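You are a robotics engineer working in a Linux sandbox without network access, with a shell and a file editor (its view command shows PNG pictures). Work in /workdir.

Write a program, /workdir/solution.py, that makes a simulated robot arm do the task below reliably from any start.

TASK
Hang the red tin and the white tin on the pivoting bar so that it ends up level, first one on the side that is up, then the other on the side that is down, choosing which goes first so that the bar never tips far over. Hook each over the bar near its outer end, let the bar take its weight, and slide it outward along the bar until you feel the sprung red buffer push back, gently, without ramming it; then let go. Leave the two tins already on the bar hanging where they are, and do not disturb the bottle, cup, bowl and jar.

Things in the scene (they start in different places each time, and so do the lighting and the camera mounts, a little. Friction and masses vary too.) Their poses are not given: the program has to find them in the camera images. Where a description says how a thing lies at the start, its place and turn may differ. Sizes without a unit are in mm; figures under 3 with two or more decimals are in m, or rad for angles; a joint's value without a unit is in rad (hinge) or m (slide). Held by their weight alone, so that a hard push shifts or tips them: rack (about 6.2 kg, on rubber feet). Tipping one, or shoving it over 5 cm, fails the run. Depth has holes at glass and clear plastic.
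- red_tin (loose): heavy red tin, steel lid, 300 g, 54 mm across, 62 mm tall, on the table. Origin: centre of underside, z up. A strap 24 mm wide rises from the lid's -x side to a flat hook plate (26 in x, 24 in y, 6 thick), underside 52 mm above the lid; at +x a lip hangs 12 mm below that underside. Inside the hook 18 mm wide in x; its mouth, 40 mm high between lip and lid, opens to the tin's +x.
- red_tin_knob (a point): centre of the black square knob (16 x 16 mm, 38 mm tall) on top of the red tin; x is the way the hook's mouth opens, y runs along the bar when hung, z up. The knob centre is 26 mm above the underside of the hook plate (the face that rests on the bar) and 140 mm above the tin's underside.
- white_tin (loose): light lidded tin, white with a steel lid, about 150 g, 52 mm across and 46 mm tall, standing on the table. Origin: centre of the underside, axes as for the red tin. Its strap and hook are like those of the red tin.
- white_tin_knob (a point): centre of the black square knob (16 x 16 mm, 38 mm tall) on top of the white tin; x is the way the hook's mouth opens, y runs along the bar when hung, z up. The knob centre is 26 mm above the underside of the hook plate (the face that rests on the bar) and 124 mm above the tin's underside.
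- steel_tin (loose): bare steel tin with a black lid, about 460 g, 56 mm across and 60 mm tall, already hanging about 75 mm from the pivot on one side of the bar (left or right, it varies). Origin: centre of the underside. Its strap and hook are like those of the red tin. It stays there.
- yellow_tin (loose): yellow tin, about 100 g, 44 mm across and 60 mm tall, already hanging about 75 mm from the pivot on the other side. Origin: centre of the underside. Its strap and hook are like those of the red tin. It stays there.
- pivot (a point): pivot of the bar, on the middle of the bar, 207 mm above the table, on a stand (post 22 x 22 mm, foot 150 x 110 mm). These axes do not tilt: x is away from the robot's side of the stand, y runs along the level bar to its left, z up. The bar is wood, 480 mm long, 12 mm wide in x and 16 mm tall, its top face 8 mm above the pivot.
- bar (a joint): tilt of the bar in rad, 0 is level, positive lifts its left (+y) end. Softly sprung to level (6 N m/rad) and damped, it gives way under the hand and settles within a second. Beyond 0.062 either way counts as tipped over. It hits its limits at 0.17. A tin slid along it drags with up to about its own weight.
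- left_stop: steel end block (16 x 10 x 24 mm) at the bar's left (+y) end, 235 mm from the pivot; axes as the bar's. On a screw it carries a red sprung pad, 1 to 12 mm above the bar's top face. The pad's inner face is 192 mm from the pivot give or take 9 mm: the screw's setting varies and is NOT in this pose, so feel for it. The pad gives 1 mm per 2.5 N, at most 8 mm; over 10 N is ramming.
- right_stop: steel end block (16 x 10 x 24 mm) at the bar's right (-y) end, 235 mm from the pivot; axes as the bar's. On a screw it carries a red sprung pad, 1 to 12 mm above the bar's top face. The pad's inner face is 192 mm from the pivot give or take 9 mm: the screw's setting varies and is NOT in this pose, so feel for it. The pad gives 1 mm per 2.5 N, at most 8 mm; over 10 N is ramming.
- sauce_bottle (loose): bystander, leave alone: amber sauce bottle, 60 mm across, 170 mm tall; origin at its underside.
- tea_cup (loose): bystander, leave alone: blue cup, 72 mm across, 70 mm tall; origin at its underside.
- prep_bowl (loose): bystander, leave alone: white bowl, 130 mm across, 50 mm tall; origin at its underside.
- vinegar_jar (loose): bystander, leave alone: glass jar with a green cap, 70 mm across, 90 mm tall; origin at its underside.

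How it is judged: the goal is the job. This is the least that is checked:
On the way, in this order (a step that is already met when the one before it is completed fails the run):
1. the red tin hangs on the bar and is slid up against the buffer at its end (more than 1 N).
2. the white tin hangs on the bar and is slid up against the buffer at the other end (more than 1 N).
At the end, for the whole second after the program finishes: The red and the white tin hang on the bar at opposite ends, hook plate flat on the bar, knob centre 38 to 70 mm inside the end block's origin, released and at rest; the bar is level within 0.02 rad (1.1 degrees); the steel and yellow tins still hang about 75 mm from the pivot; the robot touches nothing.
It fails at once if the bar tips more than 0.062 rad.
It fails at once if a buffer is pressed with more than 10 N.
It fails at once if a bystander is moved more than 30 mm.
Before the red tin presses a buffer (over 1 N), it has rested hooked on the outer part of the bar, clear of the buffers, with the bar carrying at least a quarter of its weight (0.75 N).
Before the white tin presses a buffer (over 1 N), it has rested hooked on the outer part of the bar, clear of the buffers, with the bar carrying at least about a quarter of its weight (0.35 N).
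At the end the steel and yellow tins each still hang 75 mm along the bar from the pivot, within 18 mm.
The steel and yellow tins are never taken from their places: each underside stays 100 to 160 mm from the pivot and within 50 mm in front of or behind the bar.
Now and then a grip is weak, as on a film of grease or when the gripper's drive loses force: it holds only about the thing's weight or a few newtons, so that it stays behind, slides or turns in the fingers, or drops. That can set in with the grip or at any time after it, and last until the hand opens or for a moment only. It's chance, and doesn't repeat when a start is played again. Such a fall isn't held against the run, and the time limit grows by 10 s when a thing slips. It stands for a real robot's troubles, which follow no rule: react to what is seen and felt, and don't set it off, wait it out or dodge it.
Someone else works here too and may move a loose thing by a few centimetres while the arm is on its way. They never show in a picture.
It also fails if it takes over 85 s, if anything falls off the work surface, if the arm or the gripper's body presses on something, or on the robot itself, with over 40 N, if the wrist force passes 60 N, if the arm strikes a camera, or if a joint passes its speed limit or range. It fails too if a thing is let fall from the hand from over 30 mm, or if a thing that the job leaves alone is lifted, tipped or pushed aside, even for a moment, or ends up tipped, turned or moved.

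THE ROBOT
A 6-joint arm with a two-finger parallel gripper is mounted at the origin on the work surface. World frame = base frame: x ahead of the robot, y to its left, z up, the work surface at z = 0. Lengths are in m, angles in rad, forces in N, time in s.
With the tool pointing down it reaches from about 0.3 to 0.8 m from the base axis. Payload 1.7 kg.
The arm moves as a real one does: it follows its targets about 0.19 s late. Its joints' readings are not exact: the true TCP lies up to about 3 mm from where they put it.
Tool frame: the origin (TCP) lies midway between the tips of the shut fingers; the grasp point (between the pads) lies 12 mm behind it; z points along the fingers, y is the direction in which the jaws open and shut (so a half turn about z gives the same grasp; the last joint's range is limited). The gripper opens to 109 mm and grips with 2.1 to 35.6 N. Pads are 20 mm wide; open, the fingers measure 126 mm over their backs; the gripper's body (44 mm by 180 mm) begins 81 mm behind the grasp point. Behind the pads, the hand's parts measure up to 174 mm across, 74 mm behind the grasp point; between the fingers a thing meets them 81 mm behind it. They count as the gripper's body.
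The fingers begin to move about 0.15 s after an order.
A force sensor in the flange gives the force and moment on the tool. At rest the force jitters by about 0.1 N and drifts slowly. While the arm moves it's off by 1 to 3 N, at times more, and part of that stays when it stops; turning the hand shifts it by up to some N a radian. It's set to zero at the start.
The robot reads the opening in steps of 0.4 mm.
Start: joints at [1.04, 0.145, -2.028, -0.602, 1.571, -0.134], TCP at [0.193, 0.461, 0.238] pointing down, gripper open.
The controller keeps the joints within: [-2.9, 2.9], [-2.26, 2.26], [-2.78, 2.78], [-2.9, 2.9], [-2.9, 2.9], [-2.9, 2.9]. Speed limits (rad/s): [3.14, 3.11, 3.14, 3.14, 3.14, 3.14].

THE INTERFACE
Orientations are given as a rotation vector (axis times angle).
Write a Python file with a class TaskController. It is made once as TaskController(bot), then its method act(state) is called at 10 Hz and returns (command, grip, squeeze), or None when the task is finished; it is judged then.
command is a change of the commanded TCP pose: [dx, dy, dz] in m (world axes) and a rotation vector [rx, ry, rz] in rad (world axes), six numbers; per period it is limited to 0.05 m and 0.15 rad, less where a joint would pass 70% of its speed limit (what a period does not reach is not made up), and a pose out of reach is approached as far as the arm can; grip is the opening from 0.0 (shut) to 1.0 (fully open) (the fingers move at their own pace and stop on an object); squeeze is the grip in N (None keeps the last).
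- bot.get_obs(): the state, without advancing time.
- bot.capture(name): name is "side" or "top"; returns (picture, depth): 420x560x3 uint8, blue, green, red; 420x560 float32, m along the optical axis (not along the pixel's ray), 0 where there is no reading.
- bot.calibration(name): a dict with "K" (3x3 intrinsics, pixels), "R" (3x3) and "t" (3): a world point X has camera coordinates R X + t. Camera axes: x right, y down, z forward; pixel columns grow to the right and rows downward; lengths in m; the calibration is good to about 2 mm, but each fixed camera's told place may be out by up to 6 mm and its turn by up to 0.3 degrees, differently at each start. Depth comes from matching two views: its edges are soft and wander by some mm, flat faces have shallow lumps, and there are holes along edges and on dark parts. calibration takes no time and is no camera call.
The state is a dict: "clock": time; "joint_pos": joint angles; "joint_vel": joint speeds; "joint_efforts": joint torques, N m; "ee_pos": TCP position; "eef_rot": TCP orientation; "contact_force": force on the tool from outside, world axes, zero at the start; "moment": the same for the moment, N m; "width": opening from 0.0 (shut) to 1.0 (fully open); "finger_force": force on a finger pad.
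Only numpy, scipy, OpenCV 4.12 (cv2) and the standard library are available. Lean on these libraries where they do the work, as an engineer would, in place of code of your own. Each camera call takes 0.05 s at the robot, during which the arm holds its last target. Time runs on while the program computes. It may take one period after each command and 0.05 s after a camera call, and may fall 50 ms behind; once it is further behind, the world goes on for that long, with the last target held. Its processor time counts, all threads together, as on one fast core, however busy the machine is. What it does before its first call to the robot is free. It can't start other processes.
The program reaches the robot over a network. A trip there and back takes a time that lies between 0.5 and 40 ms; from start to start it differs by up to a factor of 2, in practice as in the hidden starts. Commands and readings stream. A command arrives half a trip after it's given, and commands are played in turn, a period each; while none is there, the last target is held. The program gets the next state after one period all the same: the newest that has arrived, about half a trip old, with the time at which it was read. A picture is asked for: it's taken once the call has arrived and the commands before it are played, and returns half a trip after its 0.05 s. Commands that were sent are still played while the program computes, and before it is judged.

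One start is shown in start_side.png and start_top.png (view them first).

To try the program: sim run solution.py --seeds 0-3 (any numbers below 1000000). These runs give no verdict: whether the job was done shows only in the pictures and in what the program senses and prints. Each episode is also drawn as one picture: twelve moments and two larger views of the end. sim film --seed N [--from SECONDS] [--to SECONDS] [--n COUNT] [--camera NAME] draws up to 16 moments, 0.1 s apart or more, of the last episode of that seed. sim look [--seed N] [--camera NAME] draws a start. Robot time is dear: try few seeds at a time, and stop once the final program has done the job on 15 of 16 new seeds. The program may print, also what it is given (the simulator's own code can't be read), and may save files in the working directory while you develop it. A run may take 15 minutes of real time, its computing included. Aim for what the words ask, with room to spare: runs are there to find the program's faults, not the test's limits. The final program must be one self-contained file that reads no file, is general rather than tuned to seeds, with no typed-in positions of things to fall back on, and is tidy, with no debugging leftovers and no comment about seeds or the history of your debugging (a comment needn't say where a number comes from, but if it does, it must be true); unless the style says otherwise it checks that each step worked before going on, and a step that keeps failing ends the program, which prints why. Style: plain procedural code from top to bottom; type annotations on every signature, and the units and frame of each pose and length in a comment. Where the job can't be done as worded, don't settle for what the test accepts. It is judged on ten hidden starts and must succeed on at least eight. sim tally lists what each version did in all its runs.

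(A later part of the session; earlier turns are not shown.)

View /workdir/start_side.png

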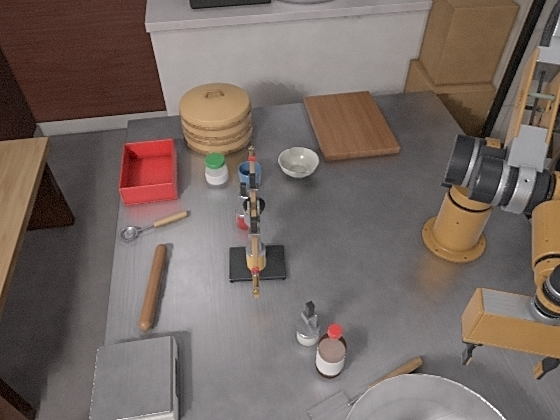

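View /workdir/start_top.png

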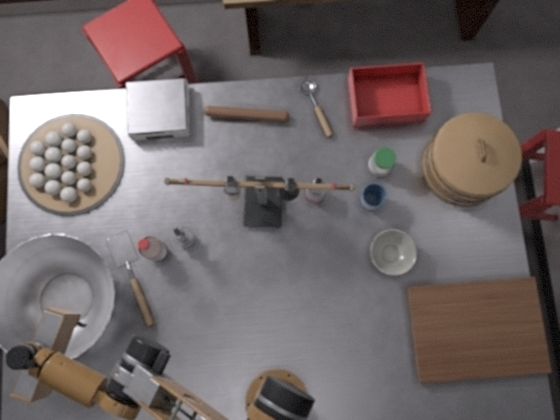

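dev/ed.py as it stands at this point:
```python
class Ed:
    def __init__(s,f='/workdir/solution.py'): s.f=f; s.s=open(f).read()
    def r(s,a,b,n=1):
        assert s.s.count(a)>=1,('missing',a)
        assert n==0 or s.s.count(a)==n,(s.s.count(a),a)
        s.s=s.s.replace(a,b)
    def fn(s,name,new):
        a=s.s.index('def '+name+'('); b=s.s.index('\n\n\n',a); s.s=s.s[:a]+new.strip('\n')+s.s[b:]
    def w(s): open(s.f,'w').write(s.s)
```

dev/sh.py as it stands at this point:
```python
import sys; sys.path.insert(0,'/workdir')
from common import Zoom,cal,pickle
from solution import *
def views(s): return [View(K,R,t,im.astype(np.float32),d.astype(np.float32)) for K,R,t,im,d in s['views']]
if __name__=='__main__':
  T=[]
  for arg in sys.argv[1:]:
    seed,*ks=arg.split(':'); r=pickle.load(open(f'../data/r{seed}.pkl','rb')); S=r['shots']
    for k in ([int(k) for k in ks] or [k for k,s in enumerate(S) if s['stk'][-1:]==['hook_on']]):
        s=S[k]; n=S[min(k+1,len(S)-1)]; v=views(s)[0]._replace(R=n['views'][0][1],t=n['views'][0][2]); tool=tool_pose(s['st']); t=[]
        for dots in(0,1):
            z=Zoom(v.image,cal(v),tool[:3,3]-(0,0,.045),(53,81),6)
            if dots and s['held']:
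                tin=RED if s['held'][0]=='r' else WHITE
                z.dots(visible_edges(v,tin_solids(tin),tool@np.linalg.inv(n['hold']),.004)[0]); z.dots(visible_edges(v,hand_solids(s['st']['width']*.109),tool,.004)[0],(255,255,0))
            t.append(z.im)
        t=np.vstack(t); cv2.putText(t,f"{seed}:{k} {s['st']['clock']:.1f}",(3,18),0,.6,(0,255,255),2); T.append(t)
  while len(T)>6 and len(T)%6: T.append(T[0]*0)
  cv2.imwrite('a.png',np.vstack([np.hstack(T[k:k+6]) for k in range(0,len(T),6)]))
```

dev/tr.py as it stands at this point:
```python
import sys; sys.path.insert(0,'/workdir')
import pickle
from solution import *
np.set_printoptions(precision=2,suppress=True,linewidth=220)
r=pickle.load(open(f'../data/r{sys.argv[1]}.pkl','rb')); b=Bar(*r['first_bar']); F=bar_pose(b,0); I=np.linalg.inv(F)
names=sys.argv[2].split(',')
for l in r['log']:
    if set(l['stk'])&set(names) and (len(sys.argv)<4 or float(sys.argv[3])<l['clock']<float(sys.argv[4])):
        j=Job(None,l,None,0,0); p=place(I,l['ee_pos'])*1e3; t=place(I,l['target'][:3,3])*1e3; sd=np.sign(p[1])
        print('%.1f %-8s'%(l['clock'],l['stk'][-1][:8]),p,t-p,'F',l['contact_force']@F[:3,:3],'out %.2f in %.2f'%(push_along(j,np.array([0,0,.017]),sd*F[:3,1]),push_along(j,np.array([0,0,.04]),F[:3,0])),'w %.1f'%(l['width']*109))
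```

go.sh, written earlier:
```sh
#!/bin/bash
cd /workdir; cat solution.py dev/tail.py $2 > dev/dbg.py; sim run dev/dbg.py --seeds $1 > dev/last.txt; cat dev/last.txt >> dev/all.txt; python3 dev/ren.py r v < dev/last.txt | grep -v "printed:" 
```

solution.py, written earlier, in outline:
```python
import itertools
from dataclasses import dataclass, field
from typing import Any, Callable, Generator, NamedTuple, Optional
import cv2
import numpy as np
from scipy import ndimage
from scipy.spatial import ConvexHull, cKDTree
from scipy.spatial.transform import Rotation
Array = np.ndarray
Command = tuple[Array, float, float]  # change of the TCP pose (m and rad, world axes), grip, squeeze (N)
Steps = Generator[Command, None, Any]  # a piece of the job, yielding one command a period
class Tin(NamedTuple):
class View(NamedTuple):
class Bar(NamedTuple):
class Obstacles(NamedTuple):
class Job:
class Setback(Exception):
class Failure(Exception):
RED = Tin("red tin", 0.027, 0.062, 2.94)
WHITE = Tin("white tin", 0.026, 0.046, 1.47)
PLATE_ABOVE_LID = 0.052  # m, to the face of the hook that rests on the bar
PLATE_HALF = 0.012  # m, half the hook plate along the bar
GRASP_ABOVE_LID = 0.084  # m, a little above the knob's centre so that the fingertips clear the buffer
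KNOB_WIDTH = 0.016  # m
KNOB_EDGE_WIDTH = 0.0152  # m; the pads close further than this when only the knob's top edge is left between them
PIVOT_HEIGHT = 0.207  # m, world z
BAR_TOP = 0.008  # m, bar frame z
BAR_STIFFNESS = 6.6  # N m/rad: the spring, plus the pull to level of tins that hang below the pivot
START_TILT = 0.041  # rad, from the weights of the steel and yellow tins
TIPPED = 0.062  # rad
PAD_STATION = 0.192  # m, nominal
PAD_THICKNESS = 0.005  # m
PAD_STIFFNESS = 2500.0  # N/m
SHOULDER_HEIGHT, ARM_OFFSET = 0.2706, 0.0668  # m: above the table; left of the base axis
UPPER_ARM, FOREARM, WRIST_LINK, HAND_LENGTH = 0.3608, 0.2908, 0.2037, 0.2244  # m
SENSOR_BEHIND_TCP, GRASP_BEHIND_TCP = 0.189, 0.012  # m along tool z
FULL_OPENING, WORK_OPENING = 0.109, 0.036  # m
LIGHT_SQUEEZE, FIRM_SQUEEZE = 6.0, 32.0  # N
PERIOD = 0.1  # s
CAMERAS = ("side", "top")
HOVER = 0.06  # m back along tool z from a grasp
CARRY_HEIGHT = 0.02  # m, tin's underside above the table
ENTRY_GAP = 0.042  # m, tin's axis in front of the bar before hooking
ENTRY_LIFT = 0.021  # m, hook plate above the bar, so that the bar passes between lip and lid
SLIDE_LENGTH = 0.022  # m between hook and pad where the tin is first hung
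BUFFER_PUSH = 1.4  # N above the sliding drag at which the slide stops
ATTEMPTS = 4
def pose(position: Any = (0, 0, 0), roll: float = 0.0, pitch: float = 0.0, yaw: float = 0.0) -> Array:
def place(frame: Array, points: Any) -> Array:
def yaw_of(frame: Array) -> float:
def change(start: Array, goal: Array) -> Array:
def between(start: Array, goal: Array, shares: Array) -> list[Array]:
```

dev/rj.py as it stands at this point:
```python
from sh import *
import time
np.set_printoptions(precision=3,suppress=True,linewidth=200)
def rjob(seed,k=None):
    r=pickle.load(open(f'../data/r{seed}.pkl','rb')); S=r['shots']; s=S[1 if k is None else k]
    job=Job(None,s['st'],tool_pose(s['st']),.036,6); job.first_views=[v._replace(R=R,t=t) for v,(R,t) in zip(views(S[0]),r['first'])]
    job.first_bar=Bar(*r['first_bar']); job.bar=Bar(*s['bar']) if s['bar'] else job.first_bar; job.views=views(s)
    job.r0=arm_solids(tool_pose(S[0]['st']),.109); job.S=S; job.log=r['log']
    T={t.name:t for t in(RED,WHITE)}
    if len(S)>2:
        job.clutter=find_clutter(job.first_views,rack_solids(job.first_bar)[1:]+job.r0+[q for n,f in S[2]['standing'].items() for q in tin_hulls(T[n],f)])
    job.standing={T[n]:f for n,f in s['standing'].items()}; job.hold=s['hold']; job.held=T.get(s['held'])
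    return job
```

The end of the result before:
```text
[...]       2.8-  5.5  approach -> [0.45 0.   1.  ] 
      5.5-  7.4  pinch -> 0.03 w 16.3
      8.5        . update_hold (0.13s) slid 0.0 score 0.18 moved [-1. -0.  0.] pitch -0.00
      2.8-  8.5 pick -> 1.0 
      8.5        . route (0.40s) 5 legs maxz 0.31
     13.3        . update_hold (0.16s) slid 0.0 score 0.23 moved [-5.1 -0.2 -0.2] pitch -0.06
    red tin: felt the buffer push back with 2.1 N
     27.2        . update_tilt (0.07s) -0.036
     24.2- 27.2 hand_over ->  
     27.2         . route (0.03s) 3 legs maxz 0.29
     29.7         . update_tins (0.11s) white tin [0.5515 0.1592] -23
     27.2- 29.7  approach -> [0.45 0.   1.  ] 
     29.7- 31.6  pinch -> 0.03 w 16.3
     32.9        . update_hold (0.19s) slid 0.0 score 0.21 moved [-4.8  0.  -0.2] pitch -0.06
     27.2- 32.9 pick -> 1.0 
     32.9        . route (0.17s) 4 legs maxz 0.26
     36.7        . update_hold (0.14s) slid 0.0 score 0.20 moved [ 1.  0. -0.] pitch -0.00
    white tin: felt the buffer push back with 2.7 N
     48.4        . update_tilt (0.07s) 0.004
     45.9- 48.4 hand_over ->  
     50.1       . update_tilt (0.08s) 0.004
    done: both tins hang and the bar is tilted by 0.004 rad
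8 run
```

```bash
cd /workdir/dev; rm -f ../data/g*.pkl; python3 - <<'E'
from ed import Ed
e=Ed('tail.py'); e.r("    _SH.append(","    if _STK[-1:]==['seat'] and _in.stack(0)[1].function=='update_tilt' and abs(job.bar.tilt)>.036: return\n    _SH.append("); e.r("v.depth.astype(np.float16))","(v.depth if _STK[-1:] not in(['seat'],['hand_over']) else v.depth[:1,:1]).astype(np.float16))"); e.w()
e=Ed('sh.py'); e.r("d.astype(np.float32))","np.resize(d,(420,560)).astype(np.float32))"); e.w()
E
python3 sh.py 28 25 4 20 26 21;  python3 tr.py 28 hook_on,seat 13 20; grep -A22 "^seed 23: st" last.txt | tail -14
```

View /workdir/dev/a.png

```text
13.0 hook_on  [-37.02 155.78  59.07] [ 0.47 -1.12 -1.51] F [-3.12 -0.77 -3.4 ] out 0.28 in 1.94 w 15.9
13.1 hook_on  [-36.79 155.69  59.01] [ 2.95 -1.39 -2.26] F [-3.48 -0.45 -3.3 ] out 0.25 in 1.90 w 15.9
13.5 hook_on  [-36.43 155.21  58.35] [ 5.28 -1.28 -2.4 ] F [-3.4  -0.48 -2.73] out 0.34 in 1.85 w 15.9
13.6 hook_on  [-35.75 155.23  56.35] [ 5.58 -1.3  -0.4 ] F [-3.19 -0.75 -2.7 ] out 0.25 in 2.00 w 15.9
13.7 hook_on  [-33.49 154.92  54.28] [ 6.   -0.98  1.67] F [-3.82 -0.3  -2.67] out 0.32 in 1.78 w 15.9
13.8 hook_on  [-31.12 154.44  53.97] [ 7.64 -0.51  1.98] F [-2.67 -0.35 -2.4 ] out 0.33 in 1.54 w 15.9
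13.9 hook_on  [-29.38 154.31  54.79] [10.85 -0.37  1.16] F [-3.64 -1.02 -3.53] out 0.30 in 1.62 w 15.9
14.0 hook_on  [-26.66 154.4   57.65] [13.65 -0.47 -1.7 ] F [-3.31 -0.21 -2.77] out 0.36 in 1.67 w 15.9
14.1 hook_on  [-22.54 154.54  59.39] [15.25 -0.6  -3.44] F [-3.53 -0.6  -3.43] out 0.19 in 1.54 w 15.9
14.2 hook_on  [-17.81 154.46  58.33] [16.04 -0.53 -2.38] F [-2.9  -0.46 -3.75] out 0.32 in 1.56 w 15.9
14.3 hook_on  [-12.5  154.38  57.17] [15.69 -0.44 -1.23] F [-3.44  0.1  -2.83] out 0.28 in 1.56 w 15.9
14.4 hook_on  [ -6.94 154.35  56.76] [14.13 -0.41 -0.81] F [-3.08 -0.3  -3.01] out 0.34 in 1.44 w 15.9
14.5 hook_on  [ -1.59 154.33  56.69] [11.46 -0.4  -0.74] F [-3.42 -1.93 -3.65] out 0.28 in 1.49 w 15.9
14.6 hook_on  [  3.13 154.32  56.66] [ 7.72 -0.39 -0.71] F [-3.47 -1.12 -3.7 ] out 0.23 in 1.45 w 15.9
14.7 hook_on  [  6.88 154.31  56.62] [ 3.97 -0.38 -0.67] F [-3.77 -0.61 -2.55] out 0.29 in 1.39 w 15.9
14.8 hook_on  [  9.3  154.31  56.59] [ 1.55 -0.37 -0.64] F [-3.33 -0.76 -3.47] out 0.27 in 1.41 w 15.9
14.9 hook_on  [ 10.4  154.32  56.64] [ 0.45 -0.39 -0.69] F [-3.6  -0.38 -3.53] out 0.26 in 1.41 w 15.9
15.0 seat     [ 10.76 154.37  56.81] [ 0.09 -0.34 -3.2 ] F [-3.53 -0.73 -3.39] out 0.28 in 1.49 w 15.9
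15.1 seat     [ 10.89 154.4   56.92] [-0.04 -0.28 -5.66] F [-3.08 -0.95 -2.66] out 0.29 in 1.44 w 15.9
15.2 seat     [ 10.89 154.4   56.  ] [-0.04 -0.27 -4.73] F [-3.48 -0.66 -2.34] out 0.28 in 1.48 w 15.9
15.3 seat     [ 10.87 154.39  53.62] [-0.02 -0.27 -2.36] F [-2.76 -0.3  -3.16] out 0.33 in 1.71 w 15.9
15.4 seat     [ 11.47 154.62  52.86] [-0.62 -0.49 -1.6 ] F [-5.22 -0.56 -2.33] out 0.84 in 4.01 w 15.9
15.5 seat     [ 11.57 154.65  52.62] [-0.72 -0.43 -3.7 ] F [-5.62 -1.01 -2.32] out 1.04 in 4.71 w 15.9
15.7 seat     [ 11.33 154.58  52.47] [-0.48 -0.26 -5.9 ] F [-5.04 -0.73 -2.39] out 0.41 in 3.57 w 15.9
15.8 seat     [ 11.36 154.6   52.1 ] [-0.51 -0.28 -5.52] F [-4.84 -0.1  -1.9 ] out 0.35 in 3.80 w 15.9
15.9 seat     [ 11.3  154.58  50.09] [-0.44 -0.26 -3.51] F [-4.25 -0.55 -2.4 ] out 0.25 in 3.71 w 15.9
16.0 seat     [ 11.12 154.51  47.88] [-0.27 -0.19 -1.3 ] F [-4.19 -0.54 -2.87] out 0.30 in 3.29 w 15.9
16.1 seat     [ 11.12 154.51  47.3 ] [-0.27 -0.19 -0.72] F [-4.68 -0.42 -1.99] out 0.41 in 3.55 w 15.9
16.2 seat     [ 11.14 154.52  47.35] [-0.29 -0.1  -3.12] F [-4.97 -0.62 -2.07] out 0.48 in 3.74 w 15.9
16.5 seat     [ 11.14 154.51  47.38] [-0.29 -0.   -5.49] F [-4.91 -0.65 -2.  ] out 0.50 in 3.84 w 15.9
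16.6 seat     [ 11.22 154.55  47.08] [-0.37 -0.04 -5.19] F [-5.51 -1.05 -1.62] out 0.64 in 4.44 w 15.9
16.7 seat     [ 11.2  154.56  45.15] [-0.35 -0.05 -3.26] F [-5.63 -0.97 -1.28] out 0.21 in 4.63 w 15.9
16.8 seat     [ 11.08 154.51  43.02] [-0.23 -0.01 -1.13] F [-5.12 -0.92 -1.79] out 0.29 in 4.43 w 15.9
16.9 seat     [ 11.1  154.53  42.48] [-0.25 -0.02 -0.59] F [-6.   -0.92 -1.67] out 0.44 in 4.87 w 15.9
17.0 seat     [ 11.13 154.53  42.56] [-0.28  0.07 -3.01] F [-6.31 -1.19 -1.65] out 0.57 in 5.19 w 15.9
17.2 seat     [ 11.16 154.54  42.62] [-0.31  0.16 -5.42] F [-6.58 -1.44 -1.91] out 0.82 in 5.53 w 15.9
17.3 seat     [ 11.26 154.57  42.31] [-0.41  0.13 -5.11] F [-7.37 -1.63 -1.48] out 1.11 in 6.22 w 15.9
17.4 seat     [ 11.26 154.62  40.46] [-0.41  0.08 -3.26] F [-7.5  -1.16 -1.21] out 0.37 in 6.21 w 15.9
17.5 seat     [ 11.06 154.83  38.43] [-0.21 -0.13 -1.22] F [-7.27 -1.39 -1.41] out 0.47 in 5.67 w 15.9
17.6 seat     [ 11.03 154.98  37.88] [-0.18 -0.28 -0.67] F [-7.35 -1.58 -1.47] out 0.59 in 5.88 w 15.9
17.7 seat     [ 11.04 155.01  37.94] [-0.19 -0.21 -3.08] F [-7.47 -1.96 -1.29] out 0.91 in 6.09 w 15.9
17.9 seat     [ 11.04 155.03  37.98] [-0.19 -0.13 -5.46] F [-7.63 -2.16 -1.37] out 1.17 in 6.18 w 15.9
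18.0 seat     [ 11.12 155.08  37.66] [-0.27 -0.18 -5.14] F [-8.49 -1.4  -0.51] out 1.11 in 6.83 w 15.9
18.1 seat     [ 11.1  155.23  35.98] [-0.25 -0.33 -3.46] F [-8.32 -0.69 -0.22] out 0.58 in 6.96 w 15.9
18.2 seat     [ 10.93 155.42  34.14] [-0.08 -0.52 -1.62] F [-7.62 -0.49 -0.95] out 0.39 in 6.61 w 15.9
18.3 seat     [ 10.92 155.47  33.54] [-0.07 -0.58 -1.02] F [-8.46 -1.17 -0.91] out 0.47 in 6.85 w 15.9
18.4 seat     [ 10.93 155.48  33.5 ] [-0.08  0.29 -2.54] F [-8.31 -1.17 -1.05] out 0.53 in 6.97 w 15.9
18.7 seat     [ 10.93 155.48  33.49] [-0.08  1.18 -4.1 ] F [-8.59 -1.   -0.89] out 0.32 in 6.97 w 15.9
18.8 seat     [ 10.7  155.27  32.93] [ 0.15  1.39 -3.54] F [-7.14 -0.82 -1.27] out -0.00 in 6.09 w 15.9
18.9 seat     [ 10.33 155.58  31.18] [ 0.52  1.08 -1.79] F [-5.92 -1.07 -1.23] out 0.76 in 4.35 w 15.9
19.0 seat     [ 10.46 156.77  30.19] [ 0.39 -0.11 -0.81] F [-7.61 -2.08 -1.35] out 1.43 in 5.02 w 15.9
19.1 seat     [ 10.57 157.11  29.87] [ 0.28 -0.45 -0.48] F [-7.93 -2.17 -1.1 ] out 1.37 in 5.87 w 15.9
      2.8        . update_tins (0.95s) red tin [0.5428 0.1342] 14 white tin [ 0.4365 -0.1108] -11
      0.0-  2.8 survey ->  
      5.2         . update_tins (0.98s) red tin [0.5625 0.1515] 16 white tin [ 0.4308 -0.1112] -9
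      6.8         . update_tins (0.18s) red tin [0.5635 0.1515] 16 white tin [ 0.4318 -0.1122] -9
      2.8-  6.8  approach -> [0.45 0.   1.  ] 
      6.8-  8.7  pinch -> 0.006 w 15.9
     10.0        . update_hold (0.19s) slid 0.0 score 0.16 moved [-2.5 -0.  -0. ] pitch -0.00
      2.8- 10.0 pick -> 1.0 
     10.0        . route (0.04s) 3 legs maxz 0.26
     12.4        . update_hold (0.21s) slid 0.0 score 0.21 moved [-0.5  0.  -0. ] pitch -0.00
     12.4        . wood_shift (0.00s) 1.8
     10.0- 14.0 hook_on ->  
     15.4        . update_tilt (0.07s) 0.012 plate [  0.8 163.2  18. ]
     15.5        . update_hold (0.21s) slid 0.0 score 0.21 moved [-1.   0.1 -0. ] pitch -0.00
```

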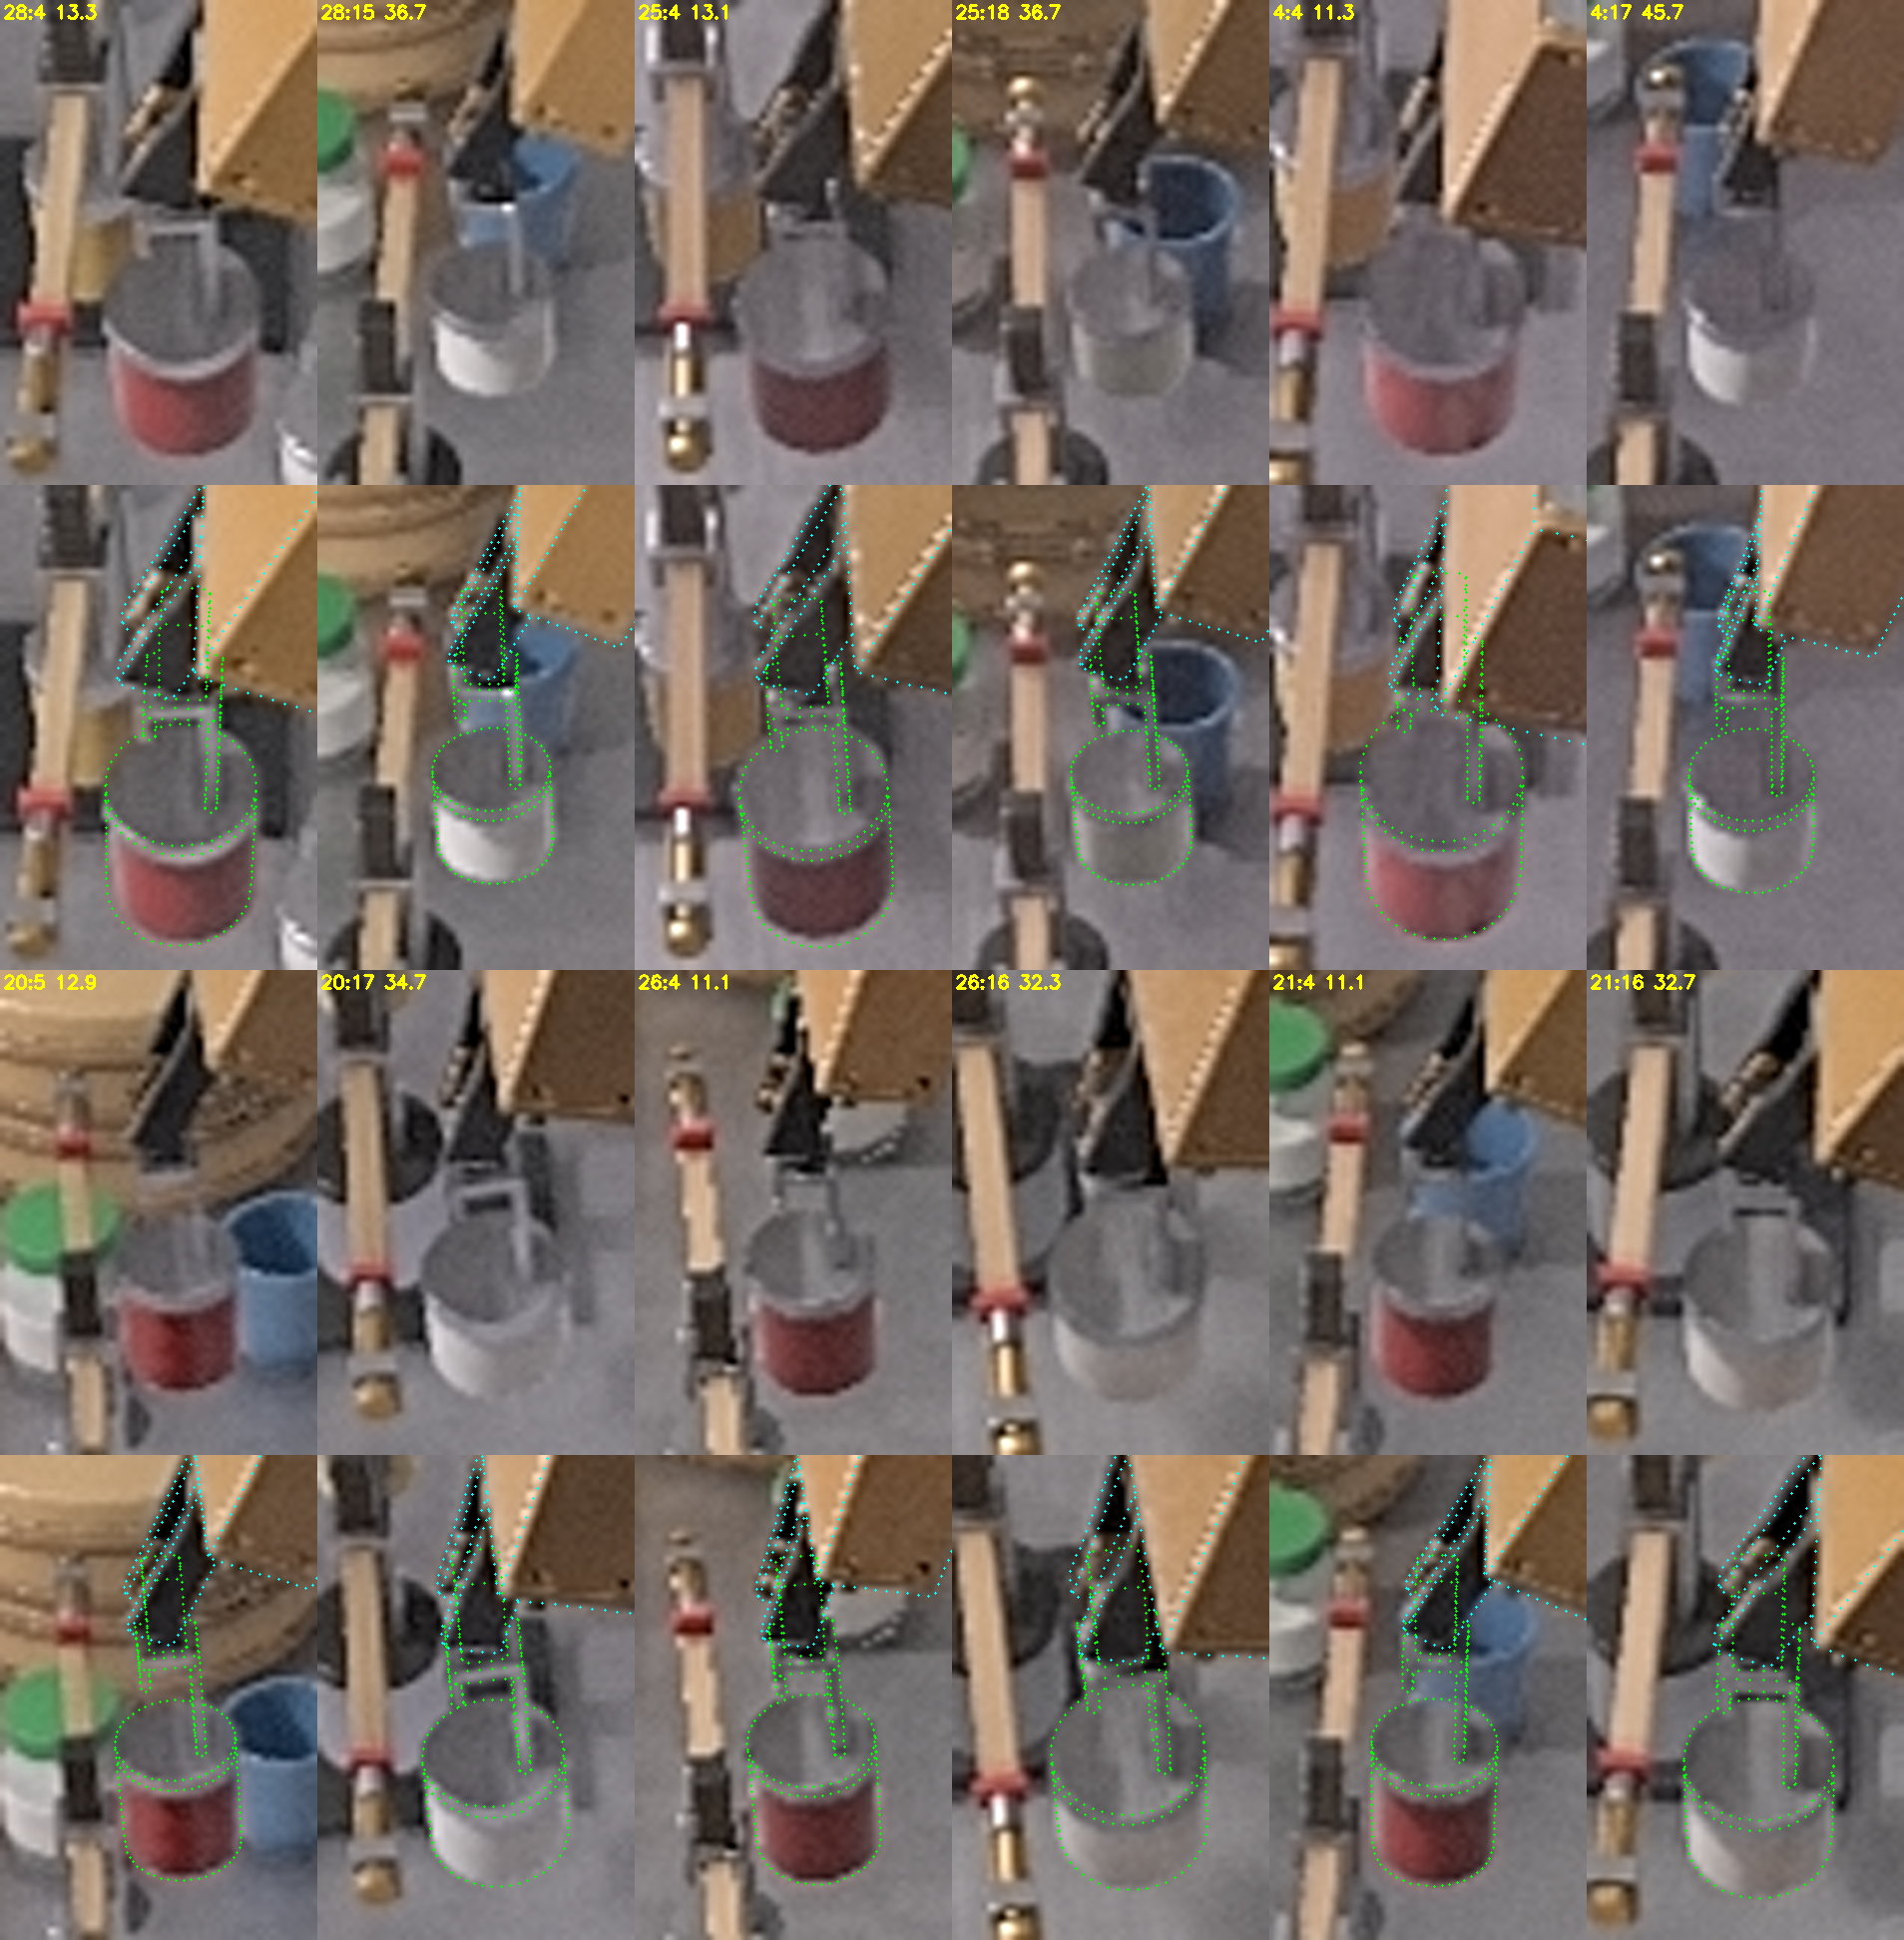

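```bash
cd /workdir/dev; ./go.sh 23 | grep -E "seed|tin:|tilt|done|stop"; cat > t12.py <<'E'
from rj import *
import solution as S_
data=[]
for seed in (28,25,4,20,26,21,22,27,23,7,3,11):
    r=pickle.load(open(f'../data/r{seed}.pkl','rb')); S=r['shots']
    for k,s in enumerate(S[:-1]):
        if s['held'] and s['stk'][-1] in('hook_on','pick'):
            n=S[k+1]; v=views(s)[0]; tool=tool_pose(s['st']); v=aimed_at_hand(v,tool,.016,2,.6); tin=RED if s['held'][0]=='r' else WHITE
            cv=cover_of(v,rack_solids(Bar(*s['bar']))[1:]+arm_solids(tool,.016)); data.append((v,cv,tin,tool@np.linalg.inv(s['hold']),seed,k))
pickle.dump(data,open('/tmp/held.pkl','wb')); print(len(data))
P=dict(rb=0,rl=0,tl=6,zb=0,zl=0)
def sol(tin):
    lid, plate, across = tin.height+P['zl']/1e3, tin.height + PLATE_ABOVE_LID, (-PLATE_HALF, PLATE_HALF)
    return [box((-0.008, 0.008), (-0.008, 0.008), (plate + 0.006, plate + 0.045)),drum(tin.radius+P['rb']/1e3, (P['zb']/1e3, lid - P['tl']/1e3)),drum(tin.radius+P['rl']/1e3, (lid - P['tl']/1e3, lid)),
            box((-0.013, -0.009), across, (lid, plate)),box((-0.013, 0.013), across, (plate, plate + 0.006)),box((0.009, 0.013), across, (plate - 0.012, plate))]
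S_.tin_solids=sol
off=grid(span(.003,.001),[0],span(.006,.001))
def ev():
    R=[best_fit([v],[c],t,[f],off@f[:3,:3].T) for v,c,t,f,*_ in data]; dz=np.array([(r[0]-d[3])[2,3] for r,d in zip(R,data)])*1e3
    return np.mean([r[1] for r in R]),dz.mean(),dz.std()
best=ev(); print(best)
for it in range(2):
  for k,vals in dict(rb=(-2,-1.5,-1,-.5,0,.5),rl=(-1,-.5,0,.5,1),tl=(3,4,5,6,7,8),zb=(0,1,2,3),zl=(-2,-1,0,1)).items():
    res=[]
    for x in vals: P[k]=x; res.append(ev())
    j=int(np.argmax([r[0] for r in res])); P[k]=vals[j]; print(k,np.round([r[0] for r in res],4),P,np.round(res[j],2))
E
OMP_NUM_THREADS=1 python3 t12.py
```

```text
seed 23: ran (50.48 s, 2.46 s of it while the program computed)
     19.2        . update_tilt (0.07s) 0.006 plate [  0.3 163.9   1.1]
     19.9        . update_tilt (0.07s) -0.018 plate [  0.2 164.2   0.6]
    red tin: felt the buffer push back with 2.8 N
     24.2        . update_tilt (0.08s) -0.018 plate [  0.2 184.7   0.3]
     26.6        . update_tilt (0.05s) -0.043
     38.8        . update_tilt (0.06s) -0.013 plate [   0.3 -159.6    1. ]
     39.5        . update_tilt (0.07s) -0.004 plate [  -0.  -159.5    0.9]
    white tin: felt the buffer push back with 3.0 N
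     45.1        . update_tilt (0.07s) -0.012 plate [   0.2 -185.1    0.6]
     47.5        . update_tilt (0.07s) -0.005
     49.1       . update_tilt (0.08s) -0.005
    done: both tins hang and the bar is tilted by -0.005 rad
seed 23 drawn, picture: /workdir/pics/film_71_23.png
44
(np.float64(0.18857434251127536), np.float64(-1.3860709004910736), np.float64(2.1438398600255226))
rb [0.184 0.185 0.186 0.186 0.189 0.188] {'rb': 0, 'rl': 0, 'tl': 6, 'zb': 0, 'zl': 0} [ 0.19 -1.39  2.14]
rl [0.181 0.185 0.189 0.189 0.192] {'rb': 0, 'rl': 1, 'tl': 6, 'zb': 0, 'zl': 0} [ 0.19 -1.68  1.79]
tl [0.19  0.19  0.191 0.192 0.194 0.196] {'rb': 0, 'rl': 1, 'tl': 8, 'zb': 0, 'zl': 0} [ 0.2  -1.41  1.54]
zb [0.196 0.197 0.197 0.197] {'rb': 0, 'rl': 1, 'tl': 8, 'zb': 2, 'zl': 0} [ 0.2  -1.91  1.44]
zl [0.196 0.197 0.197 0.197] {'rb': 0, 'rl': 1, 'tl': 8, 'zb': 2, 'zl': 0} [ 0.2  -1.91  1.44]
rb [0.19  0.192 0.194 0.196 0.197 0.197] {'rb': 0, 'rl': 1, 'tl': 8, 'zb': 2, 'zl': 0} [ 0.2  -1.91  1.44]
rl [0.185 0.192 0.197 0.195 0.197] {'rb': 0, 'rl': 1, 'tl': 8, 'zb': 2, 'zl': 0} [ 0.2  -1.91  1.44]
tl [0.191 0.191 0.192 0.194 0.197 0.197] {'rb': 0, 'rl': 1, 'tl': 8, 'zb': 2, 'zl': 0} [ 0.2  -1.91  1.44]
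zb [0.196 0.197 0.197 0.197] {'rb': 0, 'rl': 1, 'tl': 8, 'zb': 2, 'zl': 0} [ 0.2  -1.91  1.44]
zl [0.196 0.197 0.197 0.197] {'rb': 0, 'rl': 1, 'tl': 8, 'zb': 2, 'zl': 0} [ 0.2  -1.91  1.44]
```

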